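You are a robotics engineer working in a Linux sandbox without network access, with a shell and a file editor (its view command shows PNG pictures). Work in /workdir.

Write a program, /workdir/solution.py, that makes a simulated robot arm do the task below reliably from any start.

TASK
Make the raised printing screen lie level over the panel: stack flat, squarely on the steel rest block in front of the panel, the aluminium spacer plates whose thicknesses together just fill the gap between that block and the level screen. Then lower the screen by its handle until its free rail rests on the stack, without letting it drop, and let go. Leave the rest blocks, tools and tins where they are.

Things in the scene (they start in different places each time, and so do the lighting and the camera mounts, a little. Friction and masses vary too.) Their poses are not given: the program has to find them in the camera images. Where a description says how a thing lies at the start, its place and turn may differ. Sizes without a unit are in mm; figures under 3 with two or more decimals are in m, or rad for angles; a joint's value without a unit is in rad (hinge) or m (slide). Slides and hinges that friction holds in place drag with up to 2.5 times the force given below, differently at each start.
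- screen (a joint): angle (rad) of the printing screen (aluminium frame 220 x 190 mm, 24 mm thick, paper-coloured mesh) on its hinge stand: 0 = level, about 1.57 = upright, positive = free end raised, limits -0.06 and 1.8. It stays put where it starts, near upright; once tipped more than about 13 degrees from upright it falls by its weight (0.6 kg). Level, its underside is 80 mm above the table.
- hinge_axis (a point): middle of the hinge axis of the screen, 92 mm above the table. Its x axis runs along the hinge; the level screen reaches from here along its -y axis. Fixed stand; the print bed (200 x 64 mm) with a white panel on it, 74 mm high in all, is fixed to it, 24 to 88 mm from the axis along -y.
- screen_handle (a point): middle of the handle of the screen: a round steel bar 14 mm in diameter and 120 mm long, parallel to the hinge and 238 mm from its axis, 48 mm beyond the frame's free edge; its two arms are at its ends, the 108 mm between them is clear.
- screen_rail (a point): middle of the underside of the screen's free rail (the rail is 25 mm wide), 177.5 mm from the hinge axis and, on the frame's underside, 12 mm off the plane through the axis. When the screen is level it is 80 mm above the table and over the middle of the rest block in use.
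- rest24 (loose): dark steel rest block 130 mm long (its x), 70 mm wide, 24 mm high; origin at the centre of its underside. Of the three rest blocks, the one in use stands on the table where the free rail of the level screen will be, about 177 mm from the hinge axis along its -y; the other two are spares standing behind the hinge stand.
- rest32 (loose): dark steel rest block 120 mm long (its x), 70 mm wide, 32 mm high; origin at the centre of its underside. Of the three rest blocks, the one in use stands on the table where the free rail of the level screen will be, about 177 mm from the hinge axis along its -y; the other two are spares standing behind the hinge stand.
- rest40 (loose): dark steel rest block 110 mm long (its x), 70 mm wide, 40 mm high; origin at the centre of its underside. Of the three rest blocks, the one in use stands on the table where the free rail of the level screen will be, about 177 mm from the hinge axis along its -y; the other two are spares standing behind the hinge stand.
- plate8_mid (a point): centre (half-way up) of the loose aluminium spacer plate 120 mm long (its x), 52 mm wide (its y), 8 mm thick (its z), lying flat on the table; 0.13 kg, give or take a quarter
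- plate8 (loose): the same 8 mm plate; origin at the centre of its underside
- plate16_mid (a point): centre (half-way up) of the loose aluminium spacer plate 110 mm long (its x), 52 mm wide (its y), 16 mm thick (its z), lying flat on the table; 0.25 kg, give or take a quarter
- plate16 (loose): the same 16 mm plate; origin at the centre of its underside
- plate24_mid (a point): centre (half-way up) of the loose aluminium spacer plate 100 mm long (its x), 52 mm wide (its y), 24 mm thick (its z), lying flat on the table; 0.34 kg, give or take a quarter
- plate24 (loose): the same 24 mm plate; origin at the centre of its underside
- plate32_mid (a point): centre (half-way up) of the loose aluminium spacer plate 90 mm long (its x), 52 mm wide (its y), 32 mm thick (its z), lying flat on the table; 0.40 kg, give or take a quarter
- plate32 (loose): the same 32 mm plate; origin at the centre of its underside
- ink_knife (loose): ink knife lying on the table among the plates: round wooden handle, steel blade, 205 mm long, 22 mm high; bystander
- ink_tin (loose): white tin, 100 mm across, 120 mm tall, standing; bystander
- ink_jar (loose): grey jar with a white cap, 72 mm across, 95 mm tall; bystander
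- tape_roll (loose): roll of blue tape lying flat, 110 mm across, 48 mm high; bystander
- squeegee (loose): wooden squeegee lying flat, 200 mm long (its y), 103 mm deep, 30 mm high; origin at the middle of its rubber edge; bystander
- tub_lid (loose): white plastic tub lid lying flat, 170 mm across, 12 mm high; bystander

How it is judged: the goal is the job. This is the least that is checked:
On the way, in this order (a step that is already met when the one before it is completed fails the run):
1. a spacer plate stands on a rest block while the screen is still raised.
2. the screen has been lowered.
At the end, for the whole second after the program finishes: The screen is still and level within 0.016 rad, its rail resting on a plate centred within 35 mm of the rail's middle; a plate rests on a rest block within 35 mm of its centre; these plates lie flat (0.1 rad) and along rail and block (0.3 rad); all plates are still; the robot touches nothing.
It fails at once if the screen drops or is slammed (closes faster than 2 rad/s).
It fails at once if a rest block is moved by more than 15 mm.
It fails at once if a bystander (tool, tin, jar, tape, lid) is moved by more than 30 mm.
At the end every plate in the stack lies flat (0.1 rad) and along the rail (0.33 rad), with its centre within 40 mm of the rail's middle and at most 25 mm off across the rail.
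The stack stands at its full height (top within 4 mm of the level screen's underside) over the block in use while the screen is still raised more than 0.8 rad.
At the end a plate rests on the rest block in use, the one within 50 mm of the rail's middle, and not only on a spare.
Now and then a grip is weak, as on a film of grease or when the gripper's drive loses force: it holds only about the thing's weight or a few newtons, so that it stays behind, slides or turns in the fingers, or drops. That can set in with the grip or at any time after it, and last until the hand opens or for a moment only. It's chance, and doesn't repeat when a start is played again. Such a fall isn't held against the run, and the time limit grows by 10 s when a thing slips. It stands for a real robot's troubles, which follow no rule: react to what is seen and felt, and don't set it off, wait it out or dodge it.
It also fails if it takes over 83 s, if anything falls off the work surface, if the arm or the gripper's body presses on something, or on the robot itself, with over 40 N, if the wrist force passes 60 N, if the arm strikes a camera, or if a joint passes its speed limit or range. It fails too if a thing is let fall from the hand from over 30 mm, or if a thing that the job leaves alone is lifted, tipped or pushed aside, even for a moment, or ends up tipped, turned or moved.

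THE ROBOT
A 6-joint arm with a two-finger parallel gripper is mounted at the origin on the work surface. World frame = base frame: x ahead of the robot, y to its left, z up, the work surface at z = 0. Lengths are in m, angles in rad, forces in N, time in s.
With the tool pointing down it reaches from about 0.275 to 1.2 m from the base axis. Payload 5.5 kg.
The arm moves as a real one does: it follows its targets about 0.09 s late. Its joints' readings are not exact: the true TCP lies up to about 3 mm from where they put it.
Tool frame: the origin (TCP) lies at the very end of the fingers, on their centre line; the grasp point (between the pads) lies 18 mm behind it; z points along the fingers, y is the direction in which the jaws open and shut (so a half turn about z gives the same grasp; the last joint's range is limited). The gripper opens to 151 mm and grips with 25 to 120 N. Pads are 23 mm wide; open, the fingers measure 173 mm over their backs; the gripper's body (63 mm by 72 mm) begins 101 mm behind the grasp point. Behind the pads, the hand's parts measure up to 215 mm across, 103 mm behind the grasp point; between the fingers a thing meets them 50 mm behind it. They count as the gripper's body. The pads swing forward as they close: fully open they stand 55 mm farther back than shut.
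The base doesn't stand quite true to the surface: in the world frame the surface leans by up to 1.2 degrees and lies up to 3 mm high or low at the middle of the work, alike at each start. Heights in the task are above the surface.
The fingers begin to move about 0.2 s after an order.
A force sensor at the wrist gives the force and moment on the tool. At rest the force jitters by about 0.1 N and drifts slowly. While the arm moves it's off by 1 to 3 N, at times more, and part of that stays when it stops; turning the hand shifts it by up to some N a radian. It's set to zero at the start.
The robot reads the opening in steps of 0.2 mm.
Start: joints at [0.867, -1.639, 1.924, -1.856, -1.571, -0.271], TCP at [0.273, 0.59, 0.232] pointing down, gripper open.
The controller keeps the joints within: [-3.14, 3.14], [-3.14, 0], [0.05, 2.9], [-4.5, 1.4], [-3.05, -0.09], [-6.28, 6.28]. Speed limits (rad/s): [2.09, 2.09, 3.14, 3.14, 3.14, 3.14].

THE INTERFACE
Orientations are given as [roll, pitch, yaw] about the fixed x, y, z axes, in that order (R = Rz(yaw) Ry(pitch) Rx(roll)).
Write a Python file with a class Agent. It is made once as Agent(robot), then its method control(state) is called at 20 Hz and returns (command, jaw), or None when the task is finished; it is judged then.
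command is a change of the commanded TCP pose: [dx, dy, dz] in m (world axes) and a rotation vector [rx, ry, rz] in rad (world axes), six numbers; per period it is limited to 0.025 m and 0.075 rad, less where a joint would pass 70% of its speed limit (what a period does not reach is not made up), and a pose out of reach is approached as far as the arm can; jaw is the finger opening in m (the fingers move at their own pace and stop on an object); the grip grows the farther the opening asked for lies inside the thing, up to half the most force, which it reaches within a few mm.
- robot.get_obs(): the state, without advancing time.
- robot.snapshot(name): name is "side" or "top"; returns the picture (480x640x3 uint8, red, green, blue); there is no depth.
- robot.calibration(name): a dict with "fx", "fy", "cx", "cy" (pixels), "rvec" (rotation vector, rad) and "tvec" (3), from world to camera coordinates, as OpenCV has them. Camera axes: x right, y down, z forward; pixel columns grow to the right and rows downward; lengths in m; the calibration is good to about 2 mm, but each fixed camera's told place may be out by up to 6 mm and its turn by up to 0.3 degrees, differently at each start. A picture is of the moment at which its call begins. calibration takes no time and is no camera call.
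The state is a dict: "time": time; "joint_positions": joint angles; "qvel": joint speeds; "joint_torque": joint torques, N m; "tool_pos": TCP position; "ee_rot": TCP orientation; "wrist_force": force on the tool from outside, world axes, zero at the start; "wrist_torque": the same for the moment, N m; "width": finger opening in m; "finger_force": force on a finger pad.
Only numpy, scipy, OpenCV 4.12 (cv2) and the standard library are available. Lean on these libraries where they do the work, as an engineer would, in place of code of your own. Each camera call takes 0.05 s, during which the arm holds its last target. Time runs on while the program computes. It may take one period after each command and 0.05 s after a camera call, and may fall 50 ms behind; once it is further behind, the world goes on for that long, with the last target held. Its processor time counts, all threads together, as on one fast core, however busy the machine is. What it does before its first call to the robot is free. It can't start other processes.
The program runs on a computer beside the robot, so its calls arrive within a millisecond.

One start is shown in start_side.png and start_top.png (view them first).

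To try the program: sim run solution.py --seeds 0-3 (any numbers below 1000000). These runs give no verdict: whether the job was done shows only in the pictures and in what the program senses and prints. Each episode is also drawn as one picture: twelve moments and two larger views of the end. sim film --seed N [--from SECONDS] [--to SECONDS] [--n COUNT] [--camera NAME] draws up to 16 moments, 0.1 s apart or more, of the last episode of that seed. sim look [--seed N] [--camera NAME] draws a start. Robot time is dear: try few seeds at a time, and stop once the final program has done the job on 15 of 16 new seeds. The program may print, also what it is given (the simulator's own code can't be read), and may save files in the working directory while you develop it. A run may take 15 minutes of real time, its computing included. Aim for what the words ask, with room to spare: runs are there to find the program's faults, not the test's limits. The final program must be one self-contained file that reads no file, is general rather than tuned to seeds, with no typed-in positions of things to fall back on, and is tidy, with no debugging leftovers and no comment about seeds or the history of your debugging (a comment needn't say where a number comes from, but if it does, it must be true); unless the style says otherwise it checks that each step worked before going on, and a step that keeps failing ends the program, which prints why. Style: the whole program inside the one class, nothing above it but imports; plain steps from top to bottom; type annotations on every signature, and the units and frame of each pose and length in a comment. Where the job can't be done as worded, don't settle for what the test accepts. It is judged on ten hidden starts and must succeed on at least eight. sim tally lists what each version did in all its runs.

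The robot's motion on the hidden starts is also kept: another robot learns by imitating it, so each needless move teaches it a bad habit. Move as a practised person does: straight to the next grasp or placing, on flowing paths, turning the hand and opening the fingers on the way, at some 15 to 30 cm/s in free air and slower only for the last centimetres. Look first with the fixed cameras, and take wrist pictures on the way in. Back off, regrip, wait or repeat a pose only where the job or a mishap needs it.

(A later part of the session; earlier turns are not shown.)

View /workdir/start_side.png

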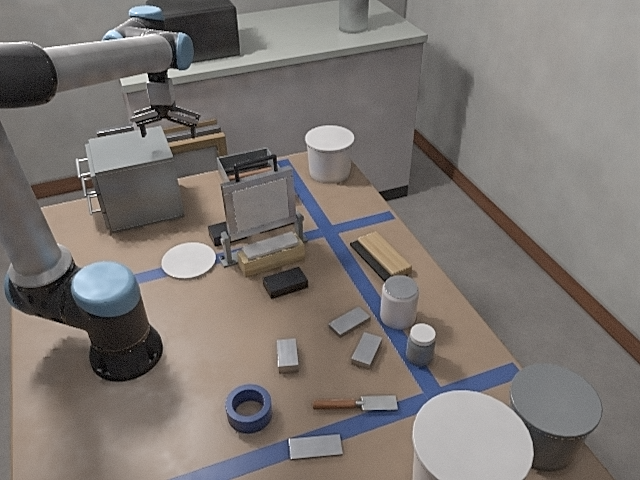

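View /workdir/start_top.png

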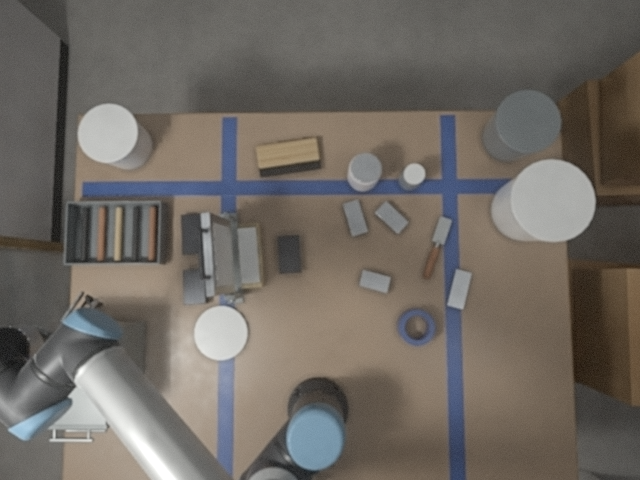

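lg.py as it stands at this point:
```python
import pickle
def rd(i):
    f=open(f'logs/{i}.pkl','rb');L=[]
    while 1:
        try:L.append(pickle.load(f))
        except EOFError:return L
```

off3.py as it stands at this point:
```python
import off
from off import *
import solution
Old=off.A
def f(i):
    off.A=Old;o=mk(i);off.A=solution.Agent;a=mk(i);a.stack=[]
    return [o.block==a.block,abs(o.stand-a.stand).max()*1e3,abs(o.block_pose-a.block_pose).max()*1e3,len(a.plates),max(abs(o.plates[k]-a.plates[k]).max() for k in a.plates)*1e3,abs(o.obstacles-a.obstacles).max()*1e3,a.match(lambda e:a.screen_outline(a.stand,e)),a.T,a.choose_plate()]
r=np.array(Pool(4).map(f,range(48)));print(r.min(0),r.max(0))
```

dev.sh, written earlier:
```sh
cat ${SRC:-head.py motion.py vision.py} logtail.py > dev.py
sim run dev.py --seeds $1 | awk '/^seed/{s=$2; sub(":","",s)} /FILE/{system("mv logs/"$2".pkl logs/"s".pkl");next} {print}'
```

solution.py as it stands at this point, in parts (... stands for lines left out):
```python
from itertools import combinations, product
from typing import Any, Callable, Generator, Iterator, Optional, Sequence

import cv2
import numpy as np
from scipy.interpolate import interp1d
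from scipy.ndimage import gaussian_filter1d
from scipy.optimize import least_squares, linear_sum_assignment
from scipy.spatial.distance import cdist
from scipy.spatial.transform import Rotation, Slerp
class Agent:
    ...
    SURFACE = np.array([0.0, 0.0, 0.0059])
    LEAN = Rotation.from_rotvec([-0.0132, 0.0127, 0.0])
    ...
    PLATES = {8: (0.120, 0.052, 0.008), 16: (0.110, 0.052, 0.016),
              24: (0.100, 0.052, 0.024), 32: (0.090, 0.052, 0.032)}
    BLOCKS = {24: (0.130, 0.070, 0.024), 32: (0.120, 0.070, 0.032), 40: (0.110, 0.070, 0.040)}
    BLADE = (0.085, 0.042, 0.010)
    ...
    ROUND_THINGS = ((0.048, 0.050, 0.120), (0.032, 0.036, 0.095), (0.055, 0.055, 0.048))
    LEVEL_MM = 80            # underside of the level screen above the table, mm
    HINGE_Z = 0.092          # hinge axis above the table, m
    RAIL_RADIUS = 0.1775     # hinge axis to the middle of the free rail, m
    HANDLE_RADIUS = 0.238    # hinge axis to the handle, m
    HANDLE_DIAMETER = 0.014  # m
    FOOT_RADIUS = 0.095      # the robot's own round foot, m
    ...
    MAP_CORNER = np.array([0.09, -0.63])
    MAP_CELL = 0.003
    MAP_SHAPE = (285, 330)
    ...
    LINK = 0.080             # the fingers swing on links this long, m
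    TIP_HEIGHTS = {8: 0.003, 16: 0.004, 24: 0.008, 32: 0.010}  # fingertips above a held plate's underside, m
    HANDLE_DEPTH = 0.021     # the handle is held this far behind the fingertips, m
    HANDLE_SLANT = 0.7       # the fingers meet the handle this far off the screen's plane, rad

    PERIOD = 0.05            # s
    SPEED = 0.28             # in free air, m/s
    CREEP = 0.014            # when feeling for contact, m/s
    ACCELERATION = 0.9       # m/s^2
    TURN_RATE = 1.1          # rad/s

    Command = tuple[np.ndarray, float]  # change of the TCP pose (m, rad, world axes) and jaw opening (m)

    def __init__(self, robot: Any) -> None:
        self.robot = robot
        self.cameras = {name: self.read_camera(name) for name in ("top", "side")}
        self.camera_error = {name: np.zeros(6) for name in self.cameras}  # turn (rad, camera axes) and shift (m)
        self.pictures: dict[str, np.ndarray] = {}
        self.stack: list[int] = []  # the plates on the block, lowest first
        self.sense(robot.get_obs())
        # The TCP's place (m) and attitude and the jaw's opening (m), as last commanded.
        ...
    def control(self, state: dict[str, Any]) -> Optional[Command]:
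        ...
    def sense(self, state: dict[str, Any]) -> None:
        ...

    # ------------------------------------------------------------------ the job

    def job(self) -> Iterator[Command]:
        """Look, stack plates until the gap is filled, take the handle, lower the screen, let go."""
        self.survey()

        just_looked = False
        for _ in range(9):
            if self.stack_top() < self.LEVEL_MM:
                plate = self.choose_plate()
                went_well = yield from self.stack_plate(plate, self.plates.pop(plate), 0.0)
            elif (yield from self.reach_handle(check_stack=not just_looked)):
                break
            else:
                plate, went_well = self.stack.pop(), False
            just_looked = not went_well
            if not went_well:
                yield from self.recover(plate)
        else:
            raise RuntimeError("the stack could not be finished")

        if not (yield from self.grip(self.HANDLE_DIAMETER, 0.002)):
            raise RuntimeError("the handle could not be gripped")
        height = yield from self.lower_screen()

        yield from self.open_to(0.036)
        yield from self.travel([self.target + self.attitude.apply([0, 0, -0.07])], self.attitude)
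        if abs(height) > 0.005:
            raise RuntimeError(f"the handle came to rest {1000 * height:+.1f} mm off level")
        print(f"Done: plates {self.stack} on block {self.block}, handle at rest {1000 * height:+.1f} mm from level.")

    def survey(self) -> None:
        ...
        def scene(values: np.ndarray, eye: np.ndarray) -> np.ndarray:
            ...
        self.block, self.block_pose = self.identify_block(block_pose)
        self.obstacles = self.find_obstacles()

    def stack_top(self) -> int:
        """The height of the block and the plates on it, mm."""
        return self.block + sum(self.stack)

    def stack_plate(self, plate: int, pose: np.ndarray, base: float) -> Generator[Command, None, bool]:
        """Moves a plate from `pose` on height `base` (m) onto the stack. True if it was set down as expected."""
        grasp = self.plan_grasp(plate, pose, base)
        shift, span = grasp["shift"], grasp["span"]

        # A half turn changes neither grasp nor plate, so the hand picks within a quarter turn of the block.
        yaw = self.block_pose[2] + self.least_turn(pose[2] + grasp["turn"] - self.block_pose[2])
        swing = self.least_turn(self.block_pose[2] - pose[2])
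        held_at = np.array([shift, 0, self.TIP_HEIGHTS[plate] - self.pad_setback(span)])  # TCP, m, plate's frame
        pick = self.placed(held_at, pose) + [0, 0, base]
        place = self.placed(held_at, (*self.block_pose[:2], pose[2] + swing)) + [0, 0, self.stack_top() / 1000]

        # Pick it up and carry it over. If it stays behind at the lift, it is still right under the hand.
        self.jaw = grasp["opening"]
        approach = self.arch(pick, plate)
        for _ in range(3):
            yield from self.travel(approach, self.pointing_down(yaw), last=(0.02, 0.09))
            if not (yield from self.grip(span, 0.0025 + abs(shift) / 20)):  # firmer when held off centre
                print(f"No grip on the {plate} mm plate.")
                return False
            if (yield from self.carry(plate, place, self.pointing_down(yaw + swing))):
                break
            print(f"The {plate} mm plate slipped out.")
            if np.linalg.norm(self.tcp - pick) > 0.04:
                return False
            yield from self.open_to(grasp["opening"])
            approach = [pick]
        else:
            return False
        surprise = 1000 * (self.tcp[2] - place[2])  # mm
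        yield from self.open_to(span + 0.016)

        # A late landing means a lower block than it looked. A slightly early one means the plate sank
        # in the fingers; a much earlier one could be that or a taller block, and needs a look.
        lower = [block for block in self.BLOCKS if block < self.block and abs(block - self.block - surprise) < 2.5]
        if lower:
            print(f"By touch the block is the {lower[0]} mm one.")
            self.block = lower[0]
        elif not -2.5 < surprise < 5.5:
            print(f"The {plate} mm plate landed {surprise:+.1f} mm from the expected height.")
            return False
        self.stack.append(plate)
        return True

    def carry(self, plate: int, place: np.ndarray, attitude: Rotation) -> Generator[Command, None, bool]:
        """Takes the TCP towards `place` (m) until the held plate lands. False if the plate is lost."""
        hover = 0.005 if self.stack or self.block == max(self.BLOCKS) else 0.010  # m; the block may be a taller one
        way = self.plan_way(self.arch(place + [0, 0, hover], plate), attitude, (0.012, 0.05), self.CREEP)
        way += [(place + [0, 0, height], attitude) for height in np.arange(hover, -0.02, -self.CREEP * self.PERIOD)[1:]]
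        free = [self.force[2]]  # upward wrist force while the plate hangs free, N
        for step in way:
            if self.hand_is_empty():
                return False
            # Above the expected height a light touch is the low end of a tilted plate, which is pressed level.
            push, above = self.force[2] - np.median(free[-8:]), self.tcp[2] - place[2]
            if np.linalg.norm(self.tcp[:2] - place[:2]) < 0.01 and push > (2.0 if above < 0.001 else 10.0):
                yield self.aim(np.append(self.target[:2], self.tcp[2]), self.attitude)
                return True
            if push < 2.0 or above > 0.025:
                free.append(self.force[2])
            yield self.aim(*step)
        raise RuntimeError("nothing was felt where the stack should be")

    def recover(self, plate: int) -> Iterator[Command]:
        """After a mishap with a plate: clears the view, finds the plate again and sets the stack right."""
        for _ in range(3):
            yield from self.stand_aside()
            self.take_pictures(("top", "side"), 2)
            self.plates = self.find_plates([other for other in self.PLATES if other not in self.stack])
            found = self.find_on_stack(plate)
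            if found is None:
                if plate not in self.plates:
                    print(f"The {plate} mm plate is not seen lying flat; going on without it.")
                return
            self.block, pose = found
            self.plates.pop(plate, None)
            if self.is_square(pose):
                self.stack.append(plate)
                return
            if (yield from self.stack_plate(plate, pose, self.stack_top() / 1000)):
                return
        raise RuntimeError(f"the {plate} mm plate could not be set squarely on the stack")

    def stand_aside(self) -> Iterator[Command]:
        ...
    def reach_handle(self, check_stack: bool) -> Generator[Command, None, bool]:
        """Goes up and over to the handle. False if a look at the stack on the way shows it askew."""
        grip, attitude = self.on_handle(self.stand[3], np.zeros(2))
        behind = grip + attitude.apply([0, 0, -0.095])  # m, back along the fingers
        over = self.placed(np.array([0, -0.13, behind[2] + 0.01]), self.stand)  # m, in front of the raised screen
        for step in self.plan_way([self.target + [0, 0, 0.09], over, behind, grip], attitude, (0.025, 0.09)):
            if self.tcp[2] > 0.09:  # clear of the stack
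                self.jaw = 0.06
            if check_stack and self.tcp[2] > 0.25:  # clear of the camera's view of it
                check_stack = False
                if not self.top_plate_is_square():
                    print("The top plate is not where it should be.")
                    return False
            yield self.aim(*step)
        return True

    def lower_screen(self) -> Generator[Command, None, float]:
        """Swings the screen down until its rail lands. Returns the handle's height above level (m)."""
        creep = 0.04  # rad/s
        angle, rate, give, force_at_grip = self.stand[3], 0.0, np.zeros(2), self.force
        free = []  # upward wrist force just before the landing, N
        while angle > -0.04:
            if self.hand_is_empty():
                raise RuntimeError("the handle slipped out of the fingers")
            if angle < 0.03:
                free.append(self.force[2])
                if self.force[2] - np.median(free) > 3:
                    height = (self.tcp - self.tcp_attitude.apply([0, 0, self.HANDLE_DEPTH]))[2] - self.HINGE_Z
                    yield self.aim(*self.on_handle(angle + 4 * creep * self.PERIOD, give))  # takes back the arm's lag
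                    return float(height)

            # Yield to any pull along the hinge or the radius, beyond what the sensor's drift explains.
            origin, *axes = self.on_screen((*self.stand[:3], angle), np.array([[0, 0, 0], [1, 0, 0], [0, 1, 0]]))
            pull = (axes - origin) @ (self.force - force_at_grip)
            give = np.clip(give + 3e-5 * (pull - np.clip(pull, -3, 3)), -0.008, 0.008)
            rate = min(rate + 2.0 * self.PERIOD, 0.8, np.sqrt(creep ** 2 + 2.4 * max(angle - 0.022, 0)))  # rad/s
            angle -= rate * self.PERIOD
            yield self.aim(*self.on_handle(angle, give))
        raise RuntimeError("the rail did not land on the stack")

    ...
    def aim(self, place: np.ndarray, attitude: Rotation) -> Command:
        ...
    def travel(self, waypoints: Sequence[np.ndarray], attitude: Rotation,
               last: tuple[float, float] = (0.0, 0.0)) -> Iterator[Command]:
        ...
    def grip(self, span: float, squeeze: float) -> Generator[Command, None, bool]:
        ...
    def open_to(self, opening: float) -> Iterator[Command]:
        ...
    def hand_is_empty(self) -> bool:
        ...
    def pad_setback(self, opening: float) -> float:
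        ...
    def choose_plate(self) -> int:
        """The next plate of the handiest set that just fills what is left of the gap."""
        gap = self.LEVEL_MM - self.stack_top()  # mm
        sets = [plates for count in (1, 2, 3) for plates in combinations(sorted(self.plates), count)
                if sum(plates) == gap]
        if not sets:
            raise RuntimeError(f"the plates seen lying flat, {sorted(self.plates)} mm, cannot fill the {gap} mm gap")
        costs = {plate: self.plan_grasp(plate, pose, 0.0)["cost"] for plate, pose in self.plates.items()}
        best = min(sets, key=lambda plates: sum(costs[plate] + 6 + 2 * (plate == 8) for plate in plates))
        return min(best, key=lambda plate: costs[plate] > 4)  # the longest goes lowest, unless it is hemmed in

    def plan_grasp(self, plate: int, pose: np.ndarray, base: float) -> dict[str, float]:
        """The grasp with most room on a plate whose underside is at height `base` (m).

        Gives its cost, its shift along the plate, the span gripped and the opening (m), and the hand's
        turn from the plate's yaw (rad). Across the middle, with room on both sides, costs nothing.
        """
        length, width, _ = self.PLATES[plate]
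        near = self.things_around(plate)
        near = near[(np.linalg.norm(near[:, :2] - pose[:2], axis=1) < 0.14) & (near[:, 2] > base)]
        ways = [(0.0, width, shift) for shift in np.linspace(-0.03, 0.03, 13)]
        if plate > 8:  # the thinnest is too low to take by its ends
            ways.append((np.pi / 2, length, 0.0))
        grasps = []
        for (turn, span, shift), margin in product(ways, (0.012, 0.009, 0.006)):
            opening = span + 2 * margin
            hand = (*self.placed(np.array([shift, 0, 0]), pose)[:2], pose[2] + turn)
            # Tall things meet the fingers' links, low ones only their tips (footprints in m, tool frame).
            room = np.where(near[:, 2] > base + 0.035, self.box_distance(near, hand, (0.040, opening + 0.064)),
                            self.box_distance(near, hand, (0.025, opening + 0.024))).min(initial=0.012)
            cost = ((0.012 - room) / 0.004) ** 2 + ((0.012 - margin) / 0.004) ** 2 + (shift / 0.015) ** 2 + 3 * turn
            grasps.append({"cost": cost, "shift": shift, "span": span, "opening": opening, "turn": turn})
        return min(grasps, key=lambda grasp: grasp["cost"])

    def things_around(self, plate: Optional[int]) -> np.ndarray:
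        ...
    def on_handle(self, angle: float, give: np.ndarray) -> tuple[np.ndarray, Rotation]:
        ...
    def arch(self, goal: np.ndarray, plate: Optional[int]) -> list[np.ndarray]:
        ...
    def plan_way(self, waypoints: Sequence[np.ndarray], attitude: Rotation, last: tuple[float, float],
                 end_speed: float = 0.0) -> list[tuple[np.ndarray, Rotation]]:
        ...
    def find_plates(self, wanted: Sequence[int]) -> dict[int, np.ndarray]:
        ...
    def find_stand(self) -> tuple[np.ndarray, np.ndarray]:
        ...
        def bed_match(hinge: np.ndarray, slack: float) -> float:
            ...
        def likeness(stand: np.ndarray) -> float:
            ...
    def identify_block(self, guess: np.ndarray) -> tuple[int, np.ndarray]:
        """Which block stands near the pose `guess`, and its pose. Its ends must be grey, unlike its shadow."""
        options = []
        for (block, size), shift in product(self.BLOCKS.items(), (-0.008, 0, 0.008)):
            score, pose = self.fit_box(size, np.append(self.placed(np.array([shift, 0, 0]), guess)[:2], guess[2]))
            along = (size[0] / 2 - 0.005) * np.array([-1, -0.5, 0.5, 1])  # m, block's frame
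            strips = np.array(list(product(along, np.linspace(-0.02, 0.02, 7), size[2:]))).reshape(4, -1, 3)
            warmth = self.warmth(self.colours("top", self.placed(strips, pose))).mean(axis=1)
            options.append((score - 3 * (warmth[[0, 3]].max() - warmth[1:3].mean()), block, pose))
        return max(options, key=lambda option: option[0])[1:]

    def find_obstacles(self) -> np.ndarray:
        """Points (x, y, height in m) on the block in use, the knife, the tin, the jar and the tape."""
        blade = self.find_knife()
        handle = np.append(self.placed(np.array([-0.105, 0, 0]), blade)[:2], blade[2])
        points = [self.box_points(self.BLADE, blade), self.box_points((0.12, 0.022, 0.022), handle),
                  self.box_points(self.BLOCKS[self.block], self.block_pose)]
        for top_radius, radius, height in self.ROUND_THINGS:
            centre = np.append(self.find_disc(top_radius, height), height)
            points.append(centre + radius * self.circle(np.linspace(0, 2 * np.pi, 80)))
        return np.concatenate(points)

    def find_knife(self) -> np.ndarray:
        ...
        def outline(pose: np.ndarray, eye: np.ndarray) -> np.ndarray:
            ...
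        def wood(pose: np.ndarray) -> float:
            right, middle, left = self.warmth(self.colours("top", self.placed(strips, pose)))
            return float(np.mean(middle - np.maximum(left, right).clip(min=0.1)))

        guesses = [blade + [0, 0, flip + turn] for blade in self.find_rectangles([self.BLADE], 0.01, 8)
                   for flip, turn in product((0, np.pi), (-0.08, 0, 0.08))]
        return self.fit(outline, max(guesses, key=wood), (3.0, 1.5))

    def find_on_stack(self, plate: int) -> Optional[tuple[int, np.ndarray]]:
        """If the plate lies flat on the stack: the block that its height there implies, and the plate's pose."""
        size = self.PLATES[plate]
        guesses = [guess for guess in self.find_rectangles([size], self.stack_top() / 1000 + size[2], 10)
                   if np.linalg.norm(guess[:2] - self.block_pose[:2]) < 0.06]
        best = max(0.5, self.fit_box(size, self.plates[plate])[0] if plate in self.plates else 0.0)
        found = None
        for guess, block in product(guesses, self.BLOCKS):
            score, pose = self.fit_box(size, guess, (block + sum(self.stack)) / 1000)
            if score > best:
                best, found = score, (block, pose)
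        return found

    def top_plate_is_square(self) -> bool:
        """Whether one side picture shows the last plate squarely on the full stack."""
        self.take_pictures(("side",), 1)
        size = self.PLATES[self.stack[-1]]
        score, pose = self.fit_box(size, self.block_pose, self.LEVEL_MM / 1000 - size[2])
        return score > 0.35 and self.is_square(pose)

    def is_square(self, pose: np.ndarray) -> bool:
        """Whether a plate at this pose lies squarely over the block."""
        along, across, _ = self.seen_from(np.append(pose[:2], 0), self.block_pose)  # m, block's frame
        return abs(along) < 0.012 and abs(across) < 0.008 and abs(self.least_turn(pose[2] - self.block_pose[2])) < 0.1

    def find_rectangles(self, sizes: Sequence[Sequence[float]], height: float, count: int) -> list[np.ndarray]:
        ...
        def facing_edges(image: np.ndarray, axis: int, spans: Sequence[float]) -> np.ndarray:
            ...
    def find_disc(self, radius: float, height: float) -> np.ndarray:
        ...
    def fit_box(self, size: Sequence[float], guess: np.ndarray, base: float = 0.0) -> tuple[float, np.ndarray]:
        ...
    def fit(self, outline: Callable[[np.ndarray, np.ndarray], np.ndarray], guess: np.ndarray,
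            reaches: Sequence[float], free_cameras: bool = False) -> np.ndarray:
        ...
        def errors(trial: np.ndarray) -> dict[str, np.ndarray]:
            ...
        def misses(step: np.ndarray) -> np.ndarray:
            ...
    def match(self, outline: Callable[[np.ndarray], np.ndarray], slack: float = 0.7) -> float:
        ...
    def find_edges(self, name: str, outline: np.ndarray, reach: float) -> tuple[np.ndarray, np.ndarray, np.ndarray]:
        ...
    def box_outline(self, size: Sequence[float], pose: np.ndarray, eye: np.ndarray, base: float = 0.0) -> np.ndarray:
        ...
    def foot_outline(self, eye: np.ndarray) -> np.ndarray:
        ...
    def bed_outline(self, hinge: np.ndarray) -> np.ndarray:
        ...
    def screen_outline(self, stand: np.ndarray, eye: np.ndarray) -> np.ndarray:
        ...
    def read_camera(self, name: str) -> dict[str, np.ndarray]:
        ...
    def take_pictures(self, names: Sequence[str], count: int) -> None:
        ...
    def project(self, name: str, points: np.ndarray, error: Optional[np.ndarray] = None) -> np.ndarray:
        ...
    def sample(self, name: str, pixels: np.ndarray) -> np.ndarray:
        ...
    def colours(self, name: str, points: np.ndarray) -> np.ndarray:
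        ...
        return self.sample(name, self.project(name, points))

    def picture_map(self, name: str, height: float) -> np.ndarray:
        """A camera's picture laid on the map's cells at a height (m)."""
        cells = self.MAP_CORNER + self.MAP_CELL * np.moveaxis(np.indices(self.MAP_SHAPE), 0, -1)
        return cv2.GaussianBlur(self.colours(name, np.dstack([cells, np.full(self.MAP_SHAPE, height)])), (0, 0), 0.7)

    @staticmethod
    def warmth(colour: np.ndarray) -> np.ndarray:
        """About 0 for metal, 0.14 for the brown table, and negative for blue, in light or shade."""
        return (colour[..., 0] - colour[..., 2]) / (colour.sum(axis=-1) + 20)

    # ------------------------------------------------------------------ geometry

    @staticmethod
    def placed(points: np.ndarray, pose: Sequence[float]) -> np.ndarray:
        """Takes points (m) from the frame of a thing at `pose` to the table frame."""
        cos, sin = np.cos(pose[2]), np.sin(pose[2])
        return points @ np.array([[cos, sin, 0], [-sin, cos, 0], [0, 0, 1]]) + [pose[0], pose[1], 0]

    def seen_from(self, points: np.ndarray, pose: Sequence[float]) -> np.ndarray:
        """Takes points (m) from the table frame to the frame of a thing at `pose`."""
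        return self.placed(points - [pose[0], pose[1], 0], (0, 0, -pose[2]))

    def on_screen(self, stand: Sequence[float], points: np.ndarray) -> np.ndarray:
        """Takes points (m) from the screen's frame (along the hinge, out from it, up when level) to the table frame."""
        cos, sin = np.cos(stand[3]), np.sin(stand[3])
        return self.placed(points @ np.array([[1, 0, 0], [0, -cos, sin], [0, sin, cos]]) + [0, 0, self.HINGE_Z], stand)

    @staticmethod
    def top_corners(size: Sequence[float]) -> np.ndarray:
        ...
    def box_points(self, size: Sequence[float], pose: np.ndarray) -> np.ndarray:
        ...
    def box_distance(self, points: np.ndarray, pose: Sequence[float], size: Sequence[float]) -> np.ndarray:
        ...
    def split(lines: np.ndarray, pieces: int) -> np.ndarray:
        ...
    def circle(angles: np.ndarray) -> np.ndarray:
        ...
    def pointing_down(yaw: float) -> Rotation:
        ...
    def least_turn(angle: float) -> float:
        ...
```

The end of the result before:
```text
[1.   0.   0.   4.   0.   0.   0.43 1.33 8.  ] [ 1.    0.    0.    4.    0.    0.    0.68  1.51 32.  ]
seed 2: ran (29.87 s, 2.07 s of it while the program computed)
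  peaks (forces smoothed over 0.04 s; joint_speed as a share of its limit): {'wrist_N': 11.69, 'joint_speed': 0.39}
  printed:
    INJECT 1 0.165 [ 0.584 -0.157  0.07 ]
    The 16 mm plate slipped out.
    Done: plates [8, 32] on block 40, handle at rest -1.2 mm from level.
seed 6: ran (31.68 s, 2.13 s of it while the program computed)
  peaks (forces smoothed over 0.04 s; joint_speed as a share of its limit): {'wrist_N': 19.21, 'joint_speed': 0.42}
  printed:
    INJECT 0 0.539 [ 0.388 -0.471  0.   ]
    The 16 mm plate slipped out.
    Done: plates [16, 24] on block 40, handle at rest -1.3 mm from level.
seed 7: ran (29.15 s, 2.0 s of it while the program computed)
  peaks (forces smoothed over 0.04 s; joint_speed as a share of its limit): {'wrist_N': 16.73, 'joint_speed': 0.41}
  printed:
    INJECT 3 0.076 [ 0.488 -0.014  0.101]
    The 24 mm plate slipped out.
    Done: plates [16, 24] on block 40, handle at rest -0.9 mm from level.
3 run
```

```bash
cd /workdir; sim run solution.py --seeds 5000-5015 | tee final.txt | grep -v drawn | sed 's/(forces smoothed.*limit)//'; python3 - <<'E'
import re,cv2,numpy as np
P=re.findall(r'seed (\d+) drawn, picture: (\S+)',open('final.txt').read());T=[]
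for s,p in P:
    im=cv2.imread(p);t=np.hstack([cv2.resize(im[800:1000,170:470],None,fx=1.2,fy=1.2),cv2.resize(im[3*225-225:3*225,0:300][60:180,90:210],(240,240),interpolation=cv2.INTER_CUBIC)]);cv2.putText(t,s,(5,20),0,.7,(0,255,255),2);T.append(t)
T+=[0*T[0]]*(-len(T)%3);cv2.imwrite('a.png',np.vstack([np.hstack(T[k:k+3]) for k in range(0,len(T),3)]))
E
```

View /workdir/a.png

```text
seed 5000: ran (24.57 s, 1.57 s of it while the program computed)
  peaks : {'wrist_N': 20.46, 'joint_speed': 0.37}
  printed:
    Done: plates [24, 32] on block 24, handle at rest -0.8 mm from level.
seed 5001: ran (25.26 s, 1.41 s of it while the program computed)
  peaks : {'wrist_N': 11.58, 'joint_speed': 0.39}
  printed:
    Done: plates [16, 24] on block 40, handle at rest -1.6 mm from level.
seed 5002: ran (30.91 s, 1.51 s of it while the program computed)
  peaks : {'wrist_N': 20.82, 'joint_speed': 0.42}
  printed:
    By touch the block is the 24 mm one.
    Done: plates [16, 8, 32] on block 24, handle at rest -0.8 mm from level.
seed 5003: ran (24.88 s, 1.43 s of it while the program computed)
  peaks : {'wrist_N': 19.97, 'joint_speed': 0.5}
  printed:
    Done: plates [24, 32] on block 24, handle at rest -1.0 mm from level.
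seed 5004: ran (24.17 s, 1.52 s of it while the program computed)
  peaks : {'wrist_N': 17.98, 'joint_speed': 0.4}
  printed:
    Done: plates [8, 32] on block 40, handle at rest -1.2 mm from level.
seed 5005: ran (31.74 s, 1.94 s of it while the program computed)
  peaks : {'wrist_N': 16.04, 'joint_speed': 0.41}
  printed:
    The 32 mm plate slipped out.
    The 32 mm plate slipped out.
    The top plate is not where it should be.
    Done: plates [16, 32] on block 32, handle at rest -1.6 mm from level.
seed 5006: ran (23.95 s, 1.35 s of it while the program computed)
  peaks : {'wrist_N': 16.15, 'joint_speed': 0.38}
  printed:
    Done: plates [16, 24] on block 40, handle at rest -0.3 mm from level.
seed 5007: ran (24.67 s, 1.37 s of it while the program computed)
  peaks : {'wrist_N': 17.17, 'joint_speed': 0.39}
  printed:
    Done: plates [16, 32] on block 32, handle at rest -1.3 mm from level.
seed 5008: ran (22.89 s, 1.49 s of it while the program computed)
  peaks : {'wrist_N': 21.87, 'joint_speed': 0.44}
  printed:
    Done: plates [24, 32] on block 24, handle at rest -0.1 mm from level.
seed 5009: ran (22.92 s, 1.48 s of it while the program computed)
  peaks : {'wrist_N': 18.82, 'joint_speed': 0.44}
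  printed:
    Done: plates [16, 24] on block 40, handle at rest -0.9 mm from level.
seed 5010: ran (25.72 s, 1.48 s of it while the program computed)
  peaks : {'wrist_N': 14.45, 'joint_speed': 0.44}
  printed:
    Done: plates [24, 32] on block 24, handle at rest -1.2 mm from level.
seed 5011: ran (24.59 s, 1.59 s of it while the program computed)
  peaks : {'wrist_N': 16.55, 'joint_speed': 0.42}
  printed:
    Done: plates [16, 32] on block 32, handle at rest +0.1 mm from level.
seed 5012: ran (26.32 s, 1.57 s of it while the program computed)
  peaks : {'wrist_N': 16.13, 'joint_speed': 0.4}
  printed:
    Done: plates [24, 32] on block 24, handle at rest -1.3 mm from level.
seed 5013: ran (22.3 s, 1.5 s of it while the program computed)
  peaks : {'wrist_N': 18.96, 'joint_speed': 0.45}
  printed:
    Done: plates [16, 24] on block 40, handle at rest -1.0 mm from level.
seed 5014: ran (23.43 s, 1.53 s of it while the program computed)
  peaks : {'wrist_N': 15.13, 'joint_speed': 0.46}
  printed:
    Done: plates [24, 32] on block 24, handle at rest -1.0 mm from level.
seed 5015: stopped at 21.40 s: the force at the wrist passed 60 N (21.4 s, 2.04 s of it while the program computed)
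  peaks : {'wrist_N': 60.88, 'joint_speed': 0.5}
  printed:
    The top plate is not where it should be.
    The 32 mm plate is not seen lying flat; going on without it.
16 run
```

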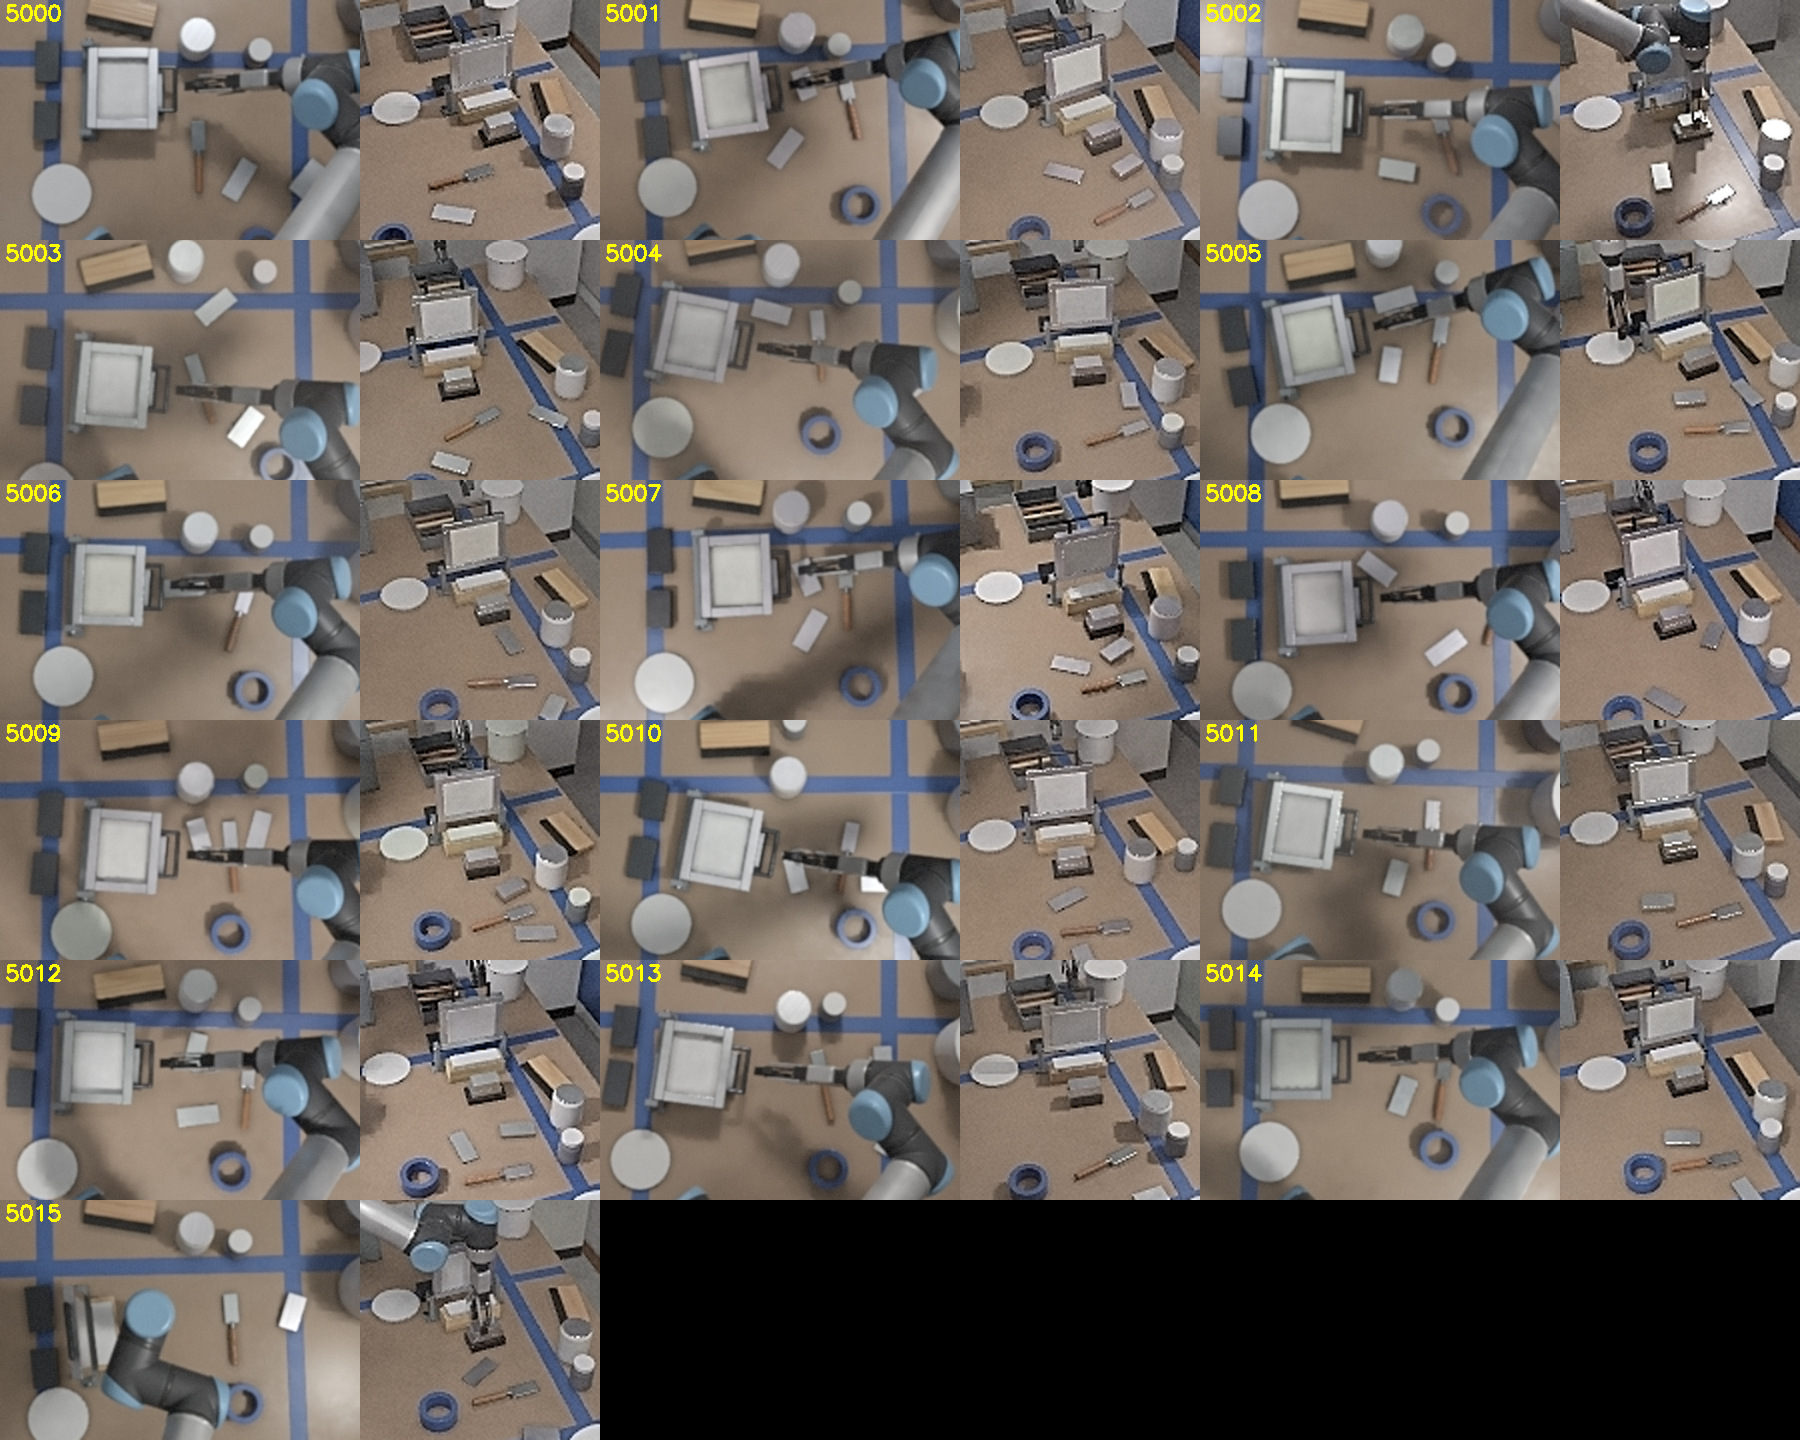

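```bash
cd /workdir; cp solution.py v1.py; sim film --seed 5005 --from 10.5 --to 19 --n 12 --camera side;  SRC="solution.py" bash dev.sh 5005,5015 | grep -v drawn; cat > chk.py <<'E'
import sys,cv2,numpy as np,solution
from lg import rd
np.set_printoptions(precision=1,suppress=True)
A=solution.Agent;ims=[]
for i in sys.argv[1:]:
  for r in rd(i):
    for s in r.get('shots',[]):
      if 'top' in s: continue
      a=A.__new__(A);a.cameras=r['cams'];a.camera_error=r['err'];a.block_pose=r['block'];a.pictures={'side':s['side'].astype(np.float32)}
      k=80-r['bk']-sum(r['stack']) or r['stack'][-1];size=a.PLATES[k];sc,p=a.fit_box(size,a.block_pose,.08-size[2]);print(i,k,round(sc,2),(p-a.block_pose)*1e3)
      u,v=a.project('side',np.append(p[:2],.06)).astype(int)-32;im=cv2.resize(s['side'][v:v+64,u:u+64,::-1],None,fx=6,fy=6,interpolation=cv2.INTER_CUBIC);raw=im.copy()
      for q in (a.project('side',a.box_outline(size,p,None,.08-size[2]))-[u,v]+.5)*6: cv2.line(im,*[tuple(x.astype(int)) for x in q],(0,255,0),1)
      ims.append(np.vstack([raw,im]))
cv2.imwrite('a.png',np.hstack(ims))
E
python3 chk.py 5005 5015
```

View /workdir/a.png

```text
picture: /workdir/pics/part_3_5005.png
seed 5005: ran (28.47 s, 2.07 s of it while the program computed)
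  peaks (forces smoothed over 0.04 s; joint_speed as a share of its limit): {'wrist_N': 16.46, 'joint_speed': 0.41}
  printed:
    The top plate is not where it should be.
    Done: plates [16, 32] on block 32, handle at rest -1.6 mm from level.
seed 5015: ran (24.2 s, 1.55 s of it while the program computed)
  peaks (forces smoothed over 0.04 s; joint_speed as a share of its limit): {'wrist_N': 18.93, 'joint_speed': 0.44}
  printed:
    Done: plates [16, 32] on block 32, handle at rest -0.0 mm from level.
2 run
5005 32 0.33 [ 8.   1.2 29. ]
5015 32 0.36 [ -3.   -2.5 -10.8]
```

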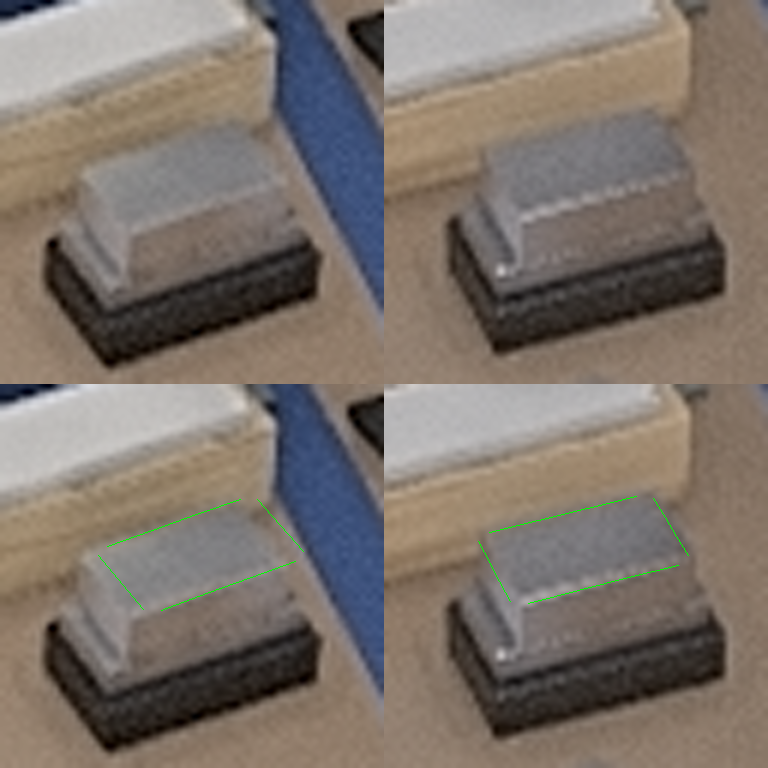

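View /workdir/pics/part_3_5005.png

```bash
cd /workdir; python3 - <<'E'
from lg import rd
import numpy as np
for i in [104,108,*range(112,122),5005,5015,0,1,3,4,5]:
    L=rd(i);m=np.array([r['pf']>5 and .03<r['jaw']<r['w'] for r in L]);e=np.flatnonzero(np.diff(m.astype(int)))+1
    print(i,[(round(L[a+3]['pf'],1),round(L[a+3]['pf']-min(r['pf'] for r in L[a+3:b-2]),1)) for a,b in zip(e[::2],e[1::2]) if b-a>10])
E
```

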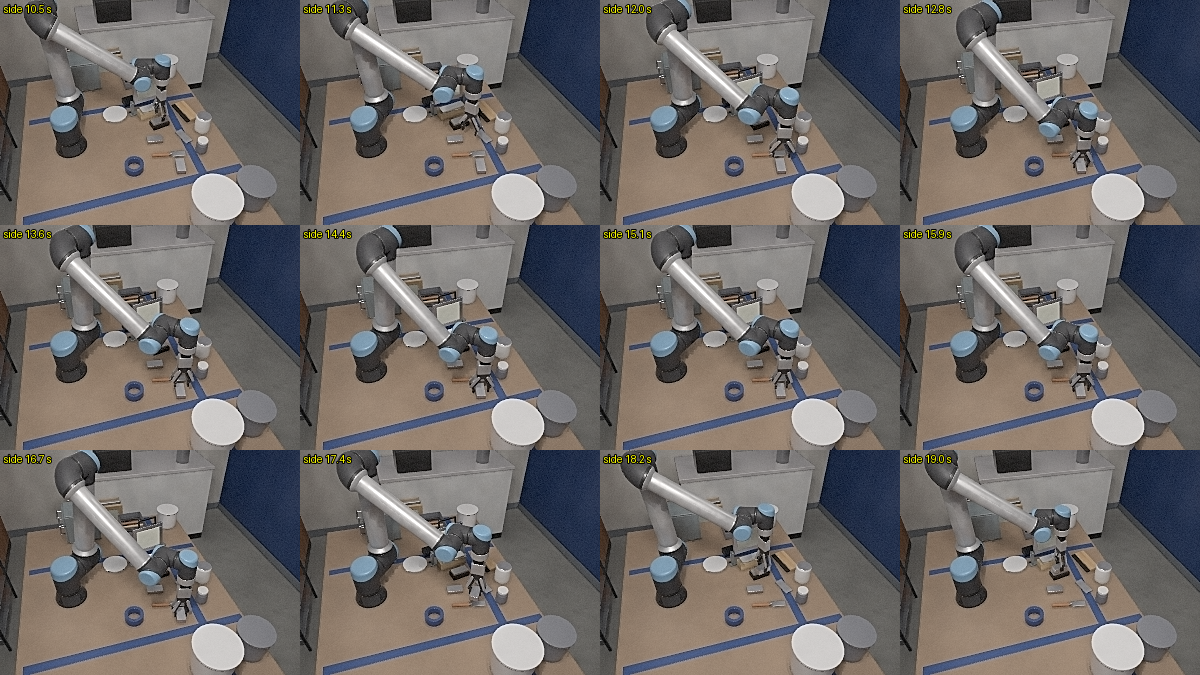

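```text
104 [(35.9, 0.0), (38.7, 0.0)]
108 [(38.7, 0.0), (60.5, 0.1)]
112 [(35.9, 0.0), (43.1, 0.1)]
113 [(36.1, 0.0), (38.7, 0.0)]
114 [(36.1, 0.0), (42.9, 0.0)]
115 [(36.0, 16.6), (38.7, 0.0)]
116 [(38.7, 3.7), (43.0, 0.1)]
117 [(38.6, 0.0), (43.1, 0.0)]
118 [(36.0, 0.0), (42.9, 0.1)]
119 [(38.7, 0.1), (42.8, 0.0)]
120 [(30.0, 0.0), (42.7, 0.0)]
121 [(36.0, 0.0), (38.7, 0.0)]
5005 [(36.0, 0.0), (42.9, 0.0)]
5015 [(36.1, 0.1), (59.6, 0.0)]
0 [(36.0, 0.0), (42.9, 0.0)]
1 [(38.7, 0.0), (42.9, 0.1)]
3 [(38.7, 0.0), (42.8, 0.0)]
4 [(38.7, 0.0), (42.8, 0.0), (42.7, 0.0)]
5 [(36.0, 7.4), (35.9, 0.0), (42.9, 0.0)]
```

```bash
cd /workdir; export OMP_NUM_THREADS=1; python3 - <<'E'
s=open('solution.py').read()
def R(a,b):
    global s
    assert s.count(a)==1,(s.count(a),a)
    s=s.replace(a,b)
def B(a,b,new):
    global s
    i=s.index(a);j=s.index(b,i);s=s[:i]+new+s[j:]
R("import combinations, product","import combinations, product")
R("Iterator, Optional","Iterator, Literal, Optional")
R('''and jaw opening (m)

''','''and jaw opening (m)
    Outcome = Literal["placed", "doubtful", "lost"]  # of moving a plate; a doubtful one is somewhere on the stack

''')
B("        just_looked = False","        else:\n            raise RuntimeError(\"the stack could not",'''        outcome = "placed"
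        for _ in range(9):
            if self.stack_top() < self.LEVEL_MM:
                plate = self.choose_plate()
                outcome = yield from self.stack_plate(plate, self.plates.pop(plate), 0.0)
            elif (yield from self.reach_handle(check_stack=outcome == "placed")):  # a recovery has just looked
                break
            else:
                plate, outcome = self.stack.pop(), "doubtful"
            if outcome != "placed":
                yield from self.recover(plate, outcome)
''')
R('''base: float) -> Generator[Command, None, bool]:
        """Moves a plate from `pose` on height `base` (m) onto the stack. True if it was set down as expected."""''','''base: float) -> Generator[Command, None, Outcome]:
        """Moves a plate from `pose` on height `base` (m) onto the stack."""''')
R('''plate.")
                return False''','''plate.")
                return "lost"''')
R('''> 0.04:
                return False''','''> 0.04:
                return "lost"''')
R('''        else:
            return False
        surprise''','''        else:
            return "lost"
        surprise''')
R('''height.")
            return False
        self.stack.append(plate)
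        return True''','''height.")
            return "doubtful"
        self.stack.append(plate)
        return "placed"''')
B("        hover = 0.005 if","            if self.hand_is_empty():",'''        # The hand creeps from this height (m) above the expected landing. At first the block may be
        # taller than it looked, and a plate that has gone out of sight may be on the stack.
        slow_from = 0.005 if self.stack or self.block == max(self.BLOCKS) else 0.010
        if len(self.stack) + len(self.plates) + 1 < len(self.PLATES):
            slow_from = 0.035
        way = self.plan_way(self.arch(place + [0, 0, slow_from], plate), attitude, (0.012, 0.05), self.CREEP)
        way += [(place - [0, 0, 0.02], attitude)] * 90
        free, firmest = [self.force[2]], self.pad_force  # upward wrist force while the plate hangs free, and grip, N
        for goal, turn in way:
''')
R('''                free.append(self.force[2])
            yield self.aim(*step)
''','''                free.append(self.force[2])
            # The pad force falls as a plate sinks in the fingers, and then it will land early.
            firmest = max(firmest, self.pad_force)
            if self.pad_force < firmest - 1.5:
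                slow_from = max(slow_from, 0.022)
            lowest = min(place[2] + slow_from, self.target[2]) - self.CREEP * self.PERIOD
            yield self.aim(np.append(goal[:2], max(goal[2], lowest)), turn)
''')
R("def recover(self, plate: int)","def recover(self, plate: int, outcome: Outcome)")
R("found = self.find_on_stack(plate)",'found = self.find_on_stack(plate, landed=outcome == "doubtful")')
R('''            if (yield from self.stack_plate(plate, pose, self.stack_top() / 1000)):
                return''','''            outcome = yield from self.stack_plate(plate, pose, self.stack_top() / 1000)
            if outcome == "placed":
                return''')
R("if not self.top_plate_is_square():","if self.top_plate_is_askew():")
B("    def find_on_stack(","    def is_square(",'''    def find_on_stack(self, plate: int, landed: bool) -> Optional[tuple[int, np.ndarray]]:
        """If the plate lies flat on the stack: the block that its height there implies, and the plate's pose.

        A plate that was felt to land there is taken to be there even if the light leaves its edges faint.
        """
        size, below = self.PLATES[plate], sum(self.stack)
        guesses = [self.block_pose] + [
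            guess for guess in self.find_rectangles([size], self.stack_top() / 1000 + size[2], 10)
            if np.linalg.norm(guess[:2] - self.block_pose[:2]) < 0.06]
        fits = []
        for guess, block in product(guesses, self.BLOCKS):
            score, pose = self.fit_box(size, guess, (block + below) / 1000)
            fits.append((score - 0.1 * (block != self.block), block, pose))  # another block needs clear evidence
        score, block, pose = max(fits, key=lambda fit: fit[0])
        on_table = self.fit_box(size, self.plates[plate])[0] if plate in self.plates else 0.0
        return (block, pose) if score > max(on_table, 0.0 if landed else 0.47) else None

    def top_plate_is_askew(self) -> bool:
        """Whether one side picture clearly shows the last plate out of place on the full stack."""
        self.take_pictures(("side",), 1)
        size = self.PLATES[self.stack[-1]]
        base = self.LEVEL_MM / 1000 - size[2]  # m
        guesses = [self.shifted(self.block_pose, shift) for shift in np.linspace(-0.035, 0.035, 11)]
        guess = max(guesses, key=lambda pose: self.match(lambda eye: self.box_outline(size, pose, eye, base), 1.5))
        score, pose = self.fit_box(size, guess, base)
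        return score > 0.55 and not self.is_square(pose)

''')
R("np.append(self.placed(np.array([shift, 0, 0]), guess)[:2], guess[2])","self.shifted(guess, shift)")
R('''        handle = np.append(self.placed(np.array([-0.105, 0, 0]), blade)[:2], blade[2])
''','''        handle = self.shifted(blade, -0.105)
''')
R('hand = (*self.placed(np.array([shift, 0, 0]), pose)[:2], pose[2] + turn)','hand = self.shifted(pose, shift) + [0, 0, turn]')
R('''    def on_screen(''','''    @staticmethod
    def shifted(pose: np.ndarray, shift: float) -> np.ndarray:
        """A pose moved by `shift` (m) along its own x axis."""
        return pose + shift * np.array([np.cos(pose[2]), np.sin(pose[2]), 0])

    def on_screen(''')
R('''        return min(best, key=lambda plate: costs[plate] > 4)  # the longest goes lowest, unless it is hemmed in
''','''        # The thickest goes first unless it is hemmed in: that leaves most choice should touch find another block.
        return min(best, key=lambda plate: (costs[plate] > 4, -plate))
''')
open('solution.py','w').write(s)
E
awk 'length>120' solution.py; python3 off3.py; cat > inj2.py <<'E'

def inject(s,c):
    # sets the second plate down 22 mm along the block, to exercise the look on the way to the handle
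    if len(s.stack)==1 and not hasattr(s,'n_inj'):
        s.n_inj=0;s.true_pose=s.block_pose;s.block_pose=s.shifted(s.block_pose,.022)
    if len(s.stack)==2 and s.n_inj==0:
        s.n_inj=1;s.block_pose=s.true_pose
    return c
E
SRC="solution.py" bash dev.sh 5002,5005,5015 | grep -v drawn;SRC="solution.py inj2.py" bash dev.sh 4 | grep -v drawn; SRC="solution.py inj.py" bash dev.sh 2,5,7 | grep -v drawn; python3 chk.py 5002 5005 5015 4
```

View /workdir/a.png

```text
[ 1.    0.    0.    4.    0.    0.    0.43  1.39 16.  ] [ 1.    0.    0.    4.    0.    0.    0.68  1.75 32.  ]
seed 5002: ran (25.0 s, 1.45 s of it while the program computed)
  peaks (forces smoothed over 0.04 s; joint_speed as a share of its limit): {'wrist_N': 21.18, 'joint_speed': 0.49}
  printed:
    By touch the block is the 24 mm one.
    Done: plates [32, 24] on block 24, handle at rest -0.8 mm from level.
seed 5005: ran (25.27 s, 1.47 s of it while the program computed)
  peaks (forces smoothed over 0.04 s; joint_speed as a share of its limit): {'wrist_N': 16.31, 'joint_speed': 0.41}
  printed:
    Done: plates [32, 16] on block 32, handle at rest -1.6 mm from level.
seed 5015: ran (24.3 s, 1.4 s of it while the program computed)
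  peaks (forces smoothed over 0.04 s; joint_speed as a share of its limit): {'wrist_N': 18.8, 'joint_speed': 0.44}
  printed:
    Done: plates [32, 16] on block 32, handle at rest -0.0 mm from level.
3 run
seed 4: ran (24.57 s, 1.42 s of it while the program computed)
  peaks (forces smoothed over 0.04 s; joint_speed as a share of its limit): {'wrist_N': 16.9, 'joint_speed': 0.45}
  printed:
    Done: plates [32, 24] on block 24, handle at rest -1.3 mm from level.
1 run
seed 2: ran (34.93 s, 2.03 s of it while the program computed)
  peaks (forces smoothed over 0.04 s; joint_speed as a share of its limit): {'wrist_N': 16.45, 'joint_speed': 0.39}
  printed:
    The 24 mm plate slipped out.
    INJECT 1 0.157 [ 0.527 -0.143  0.085]
    The 24 mm plate slipped out.
    The 32 mm plate slipped out.
    Done: plates [32, 8] on block 40, handle at rest -1.2 mm from level.
seed 5: ran (27.03 s, 2.08 s of it while the program computed)
  peaks (forces smoothed over 0.04 s; joint_speed as a share of its limit): {'wrist_N': 19.06, 'joint_speed': 0.38}
  printed:
    INJECT 5 0.097 [ 0.57  -0.079  0.085]
    The 32 mm plate slipped out.
    Done: plates [32, 16] on block 32, handle at rest -1.7 mm from level.
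seed 7: ran (25.7 s, 1.95 s of it while the program computed)
  peaks (forces smoothed over 0.04 s; joint_speed as a share of its limit): {'wrist_N': 17.2, 'joint_speed': 0.41}
  printed:
    INJECT 3 0.083 [ 0.51  -0.032  0.109]
    The 16 mm plate slipped out.
    Done: plates [24, 16] on block 40, handle at rest -0.9 mm from level.
3 run
5002 24 0.95 [-1.   1.4 -1.1]
5005 16 0.59 [  1.   -0.4 -16.1]
5015 16 0.52 [ -1.4  -2.1 -12.8]
4 24 0.8 [ 0.7 -3.4  7.6]
```

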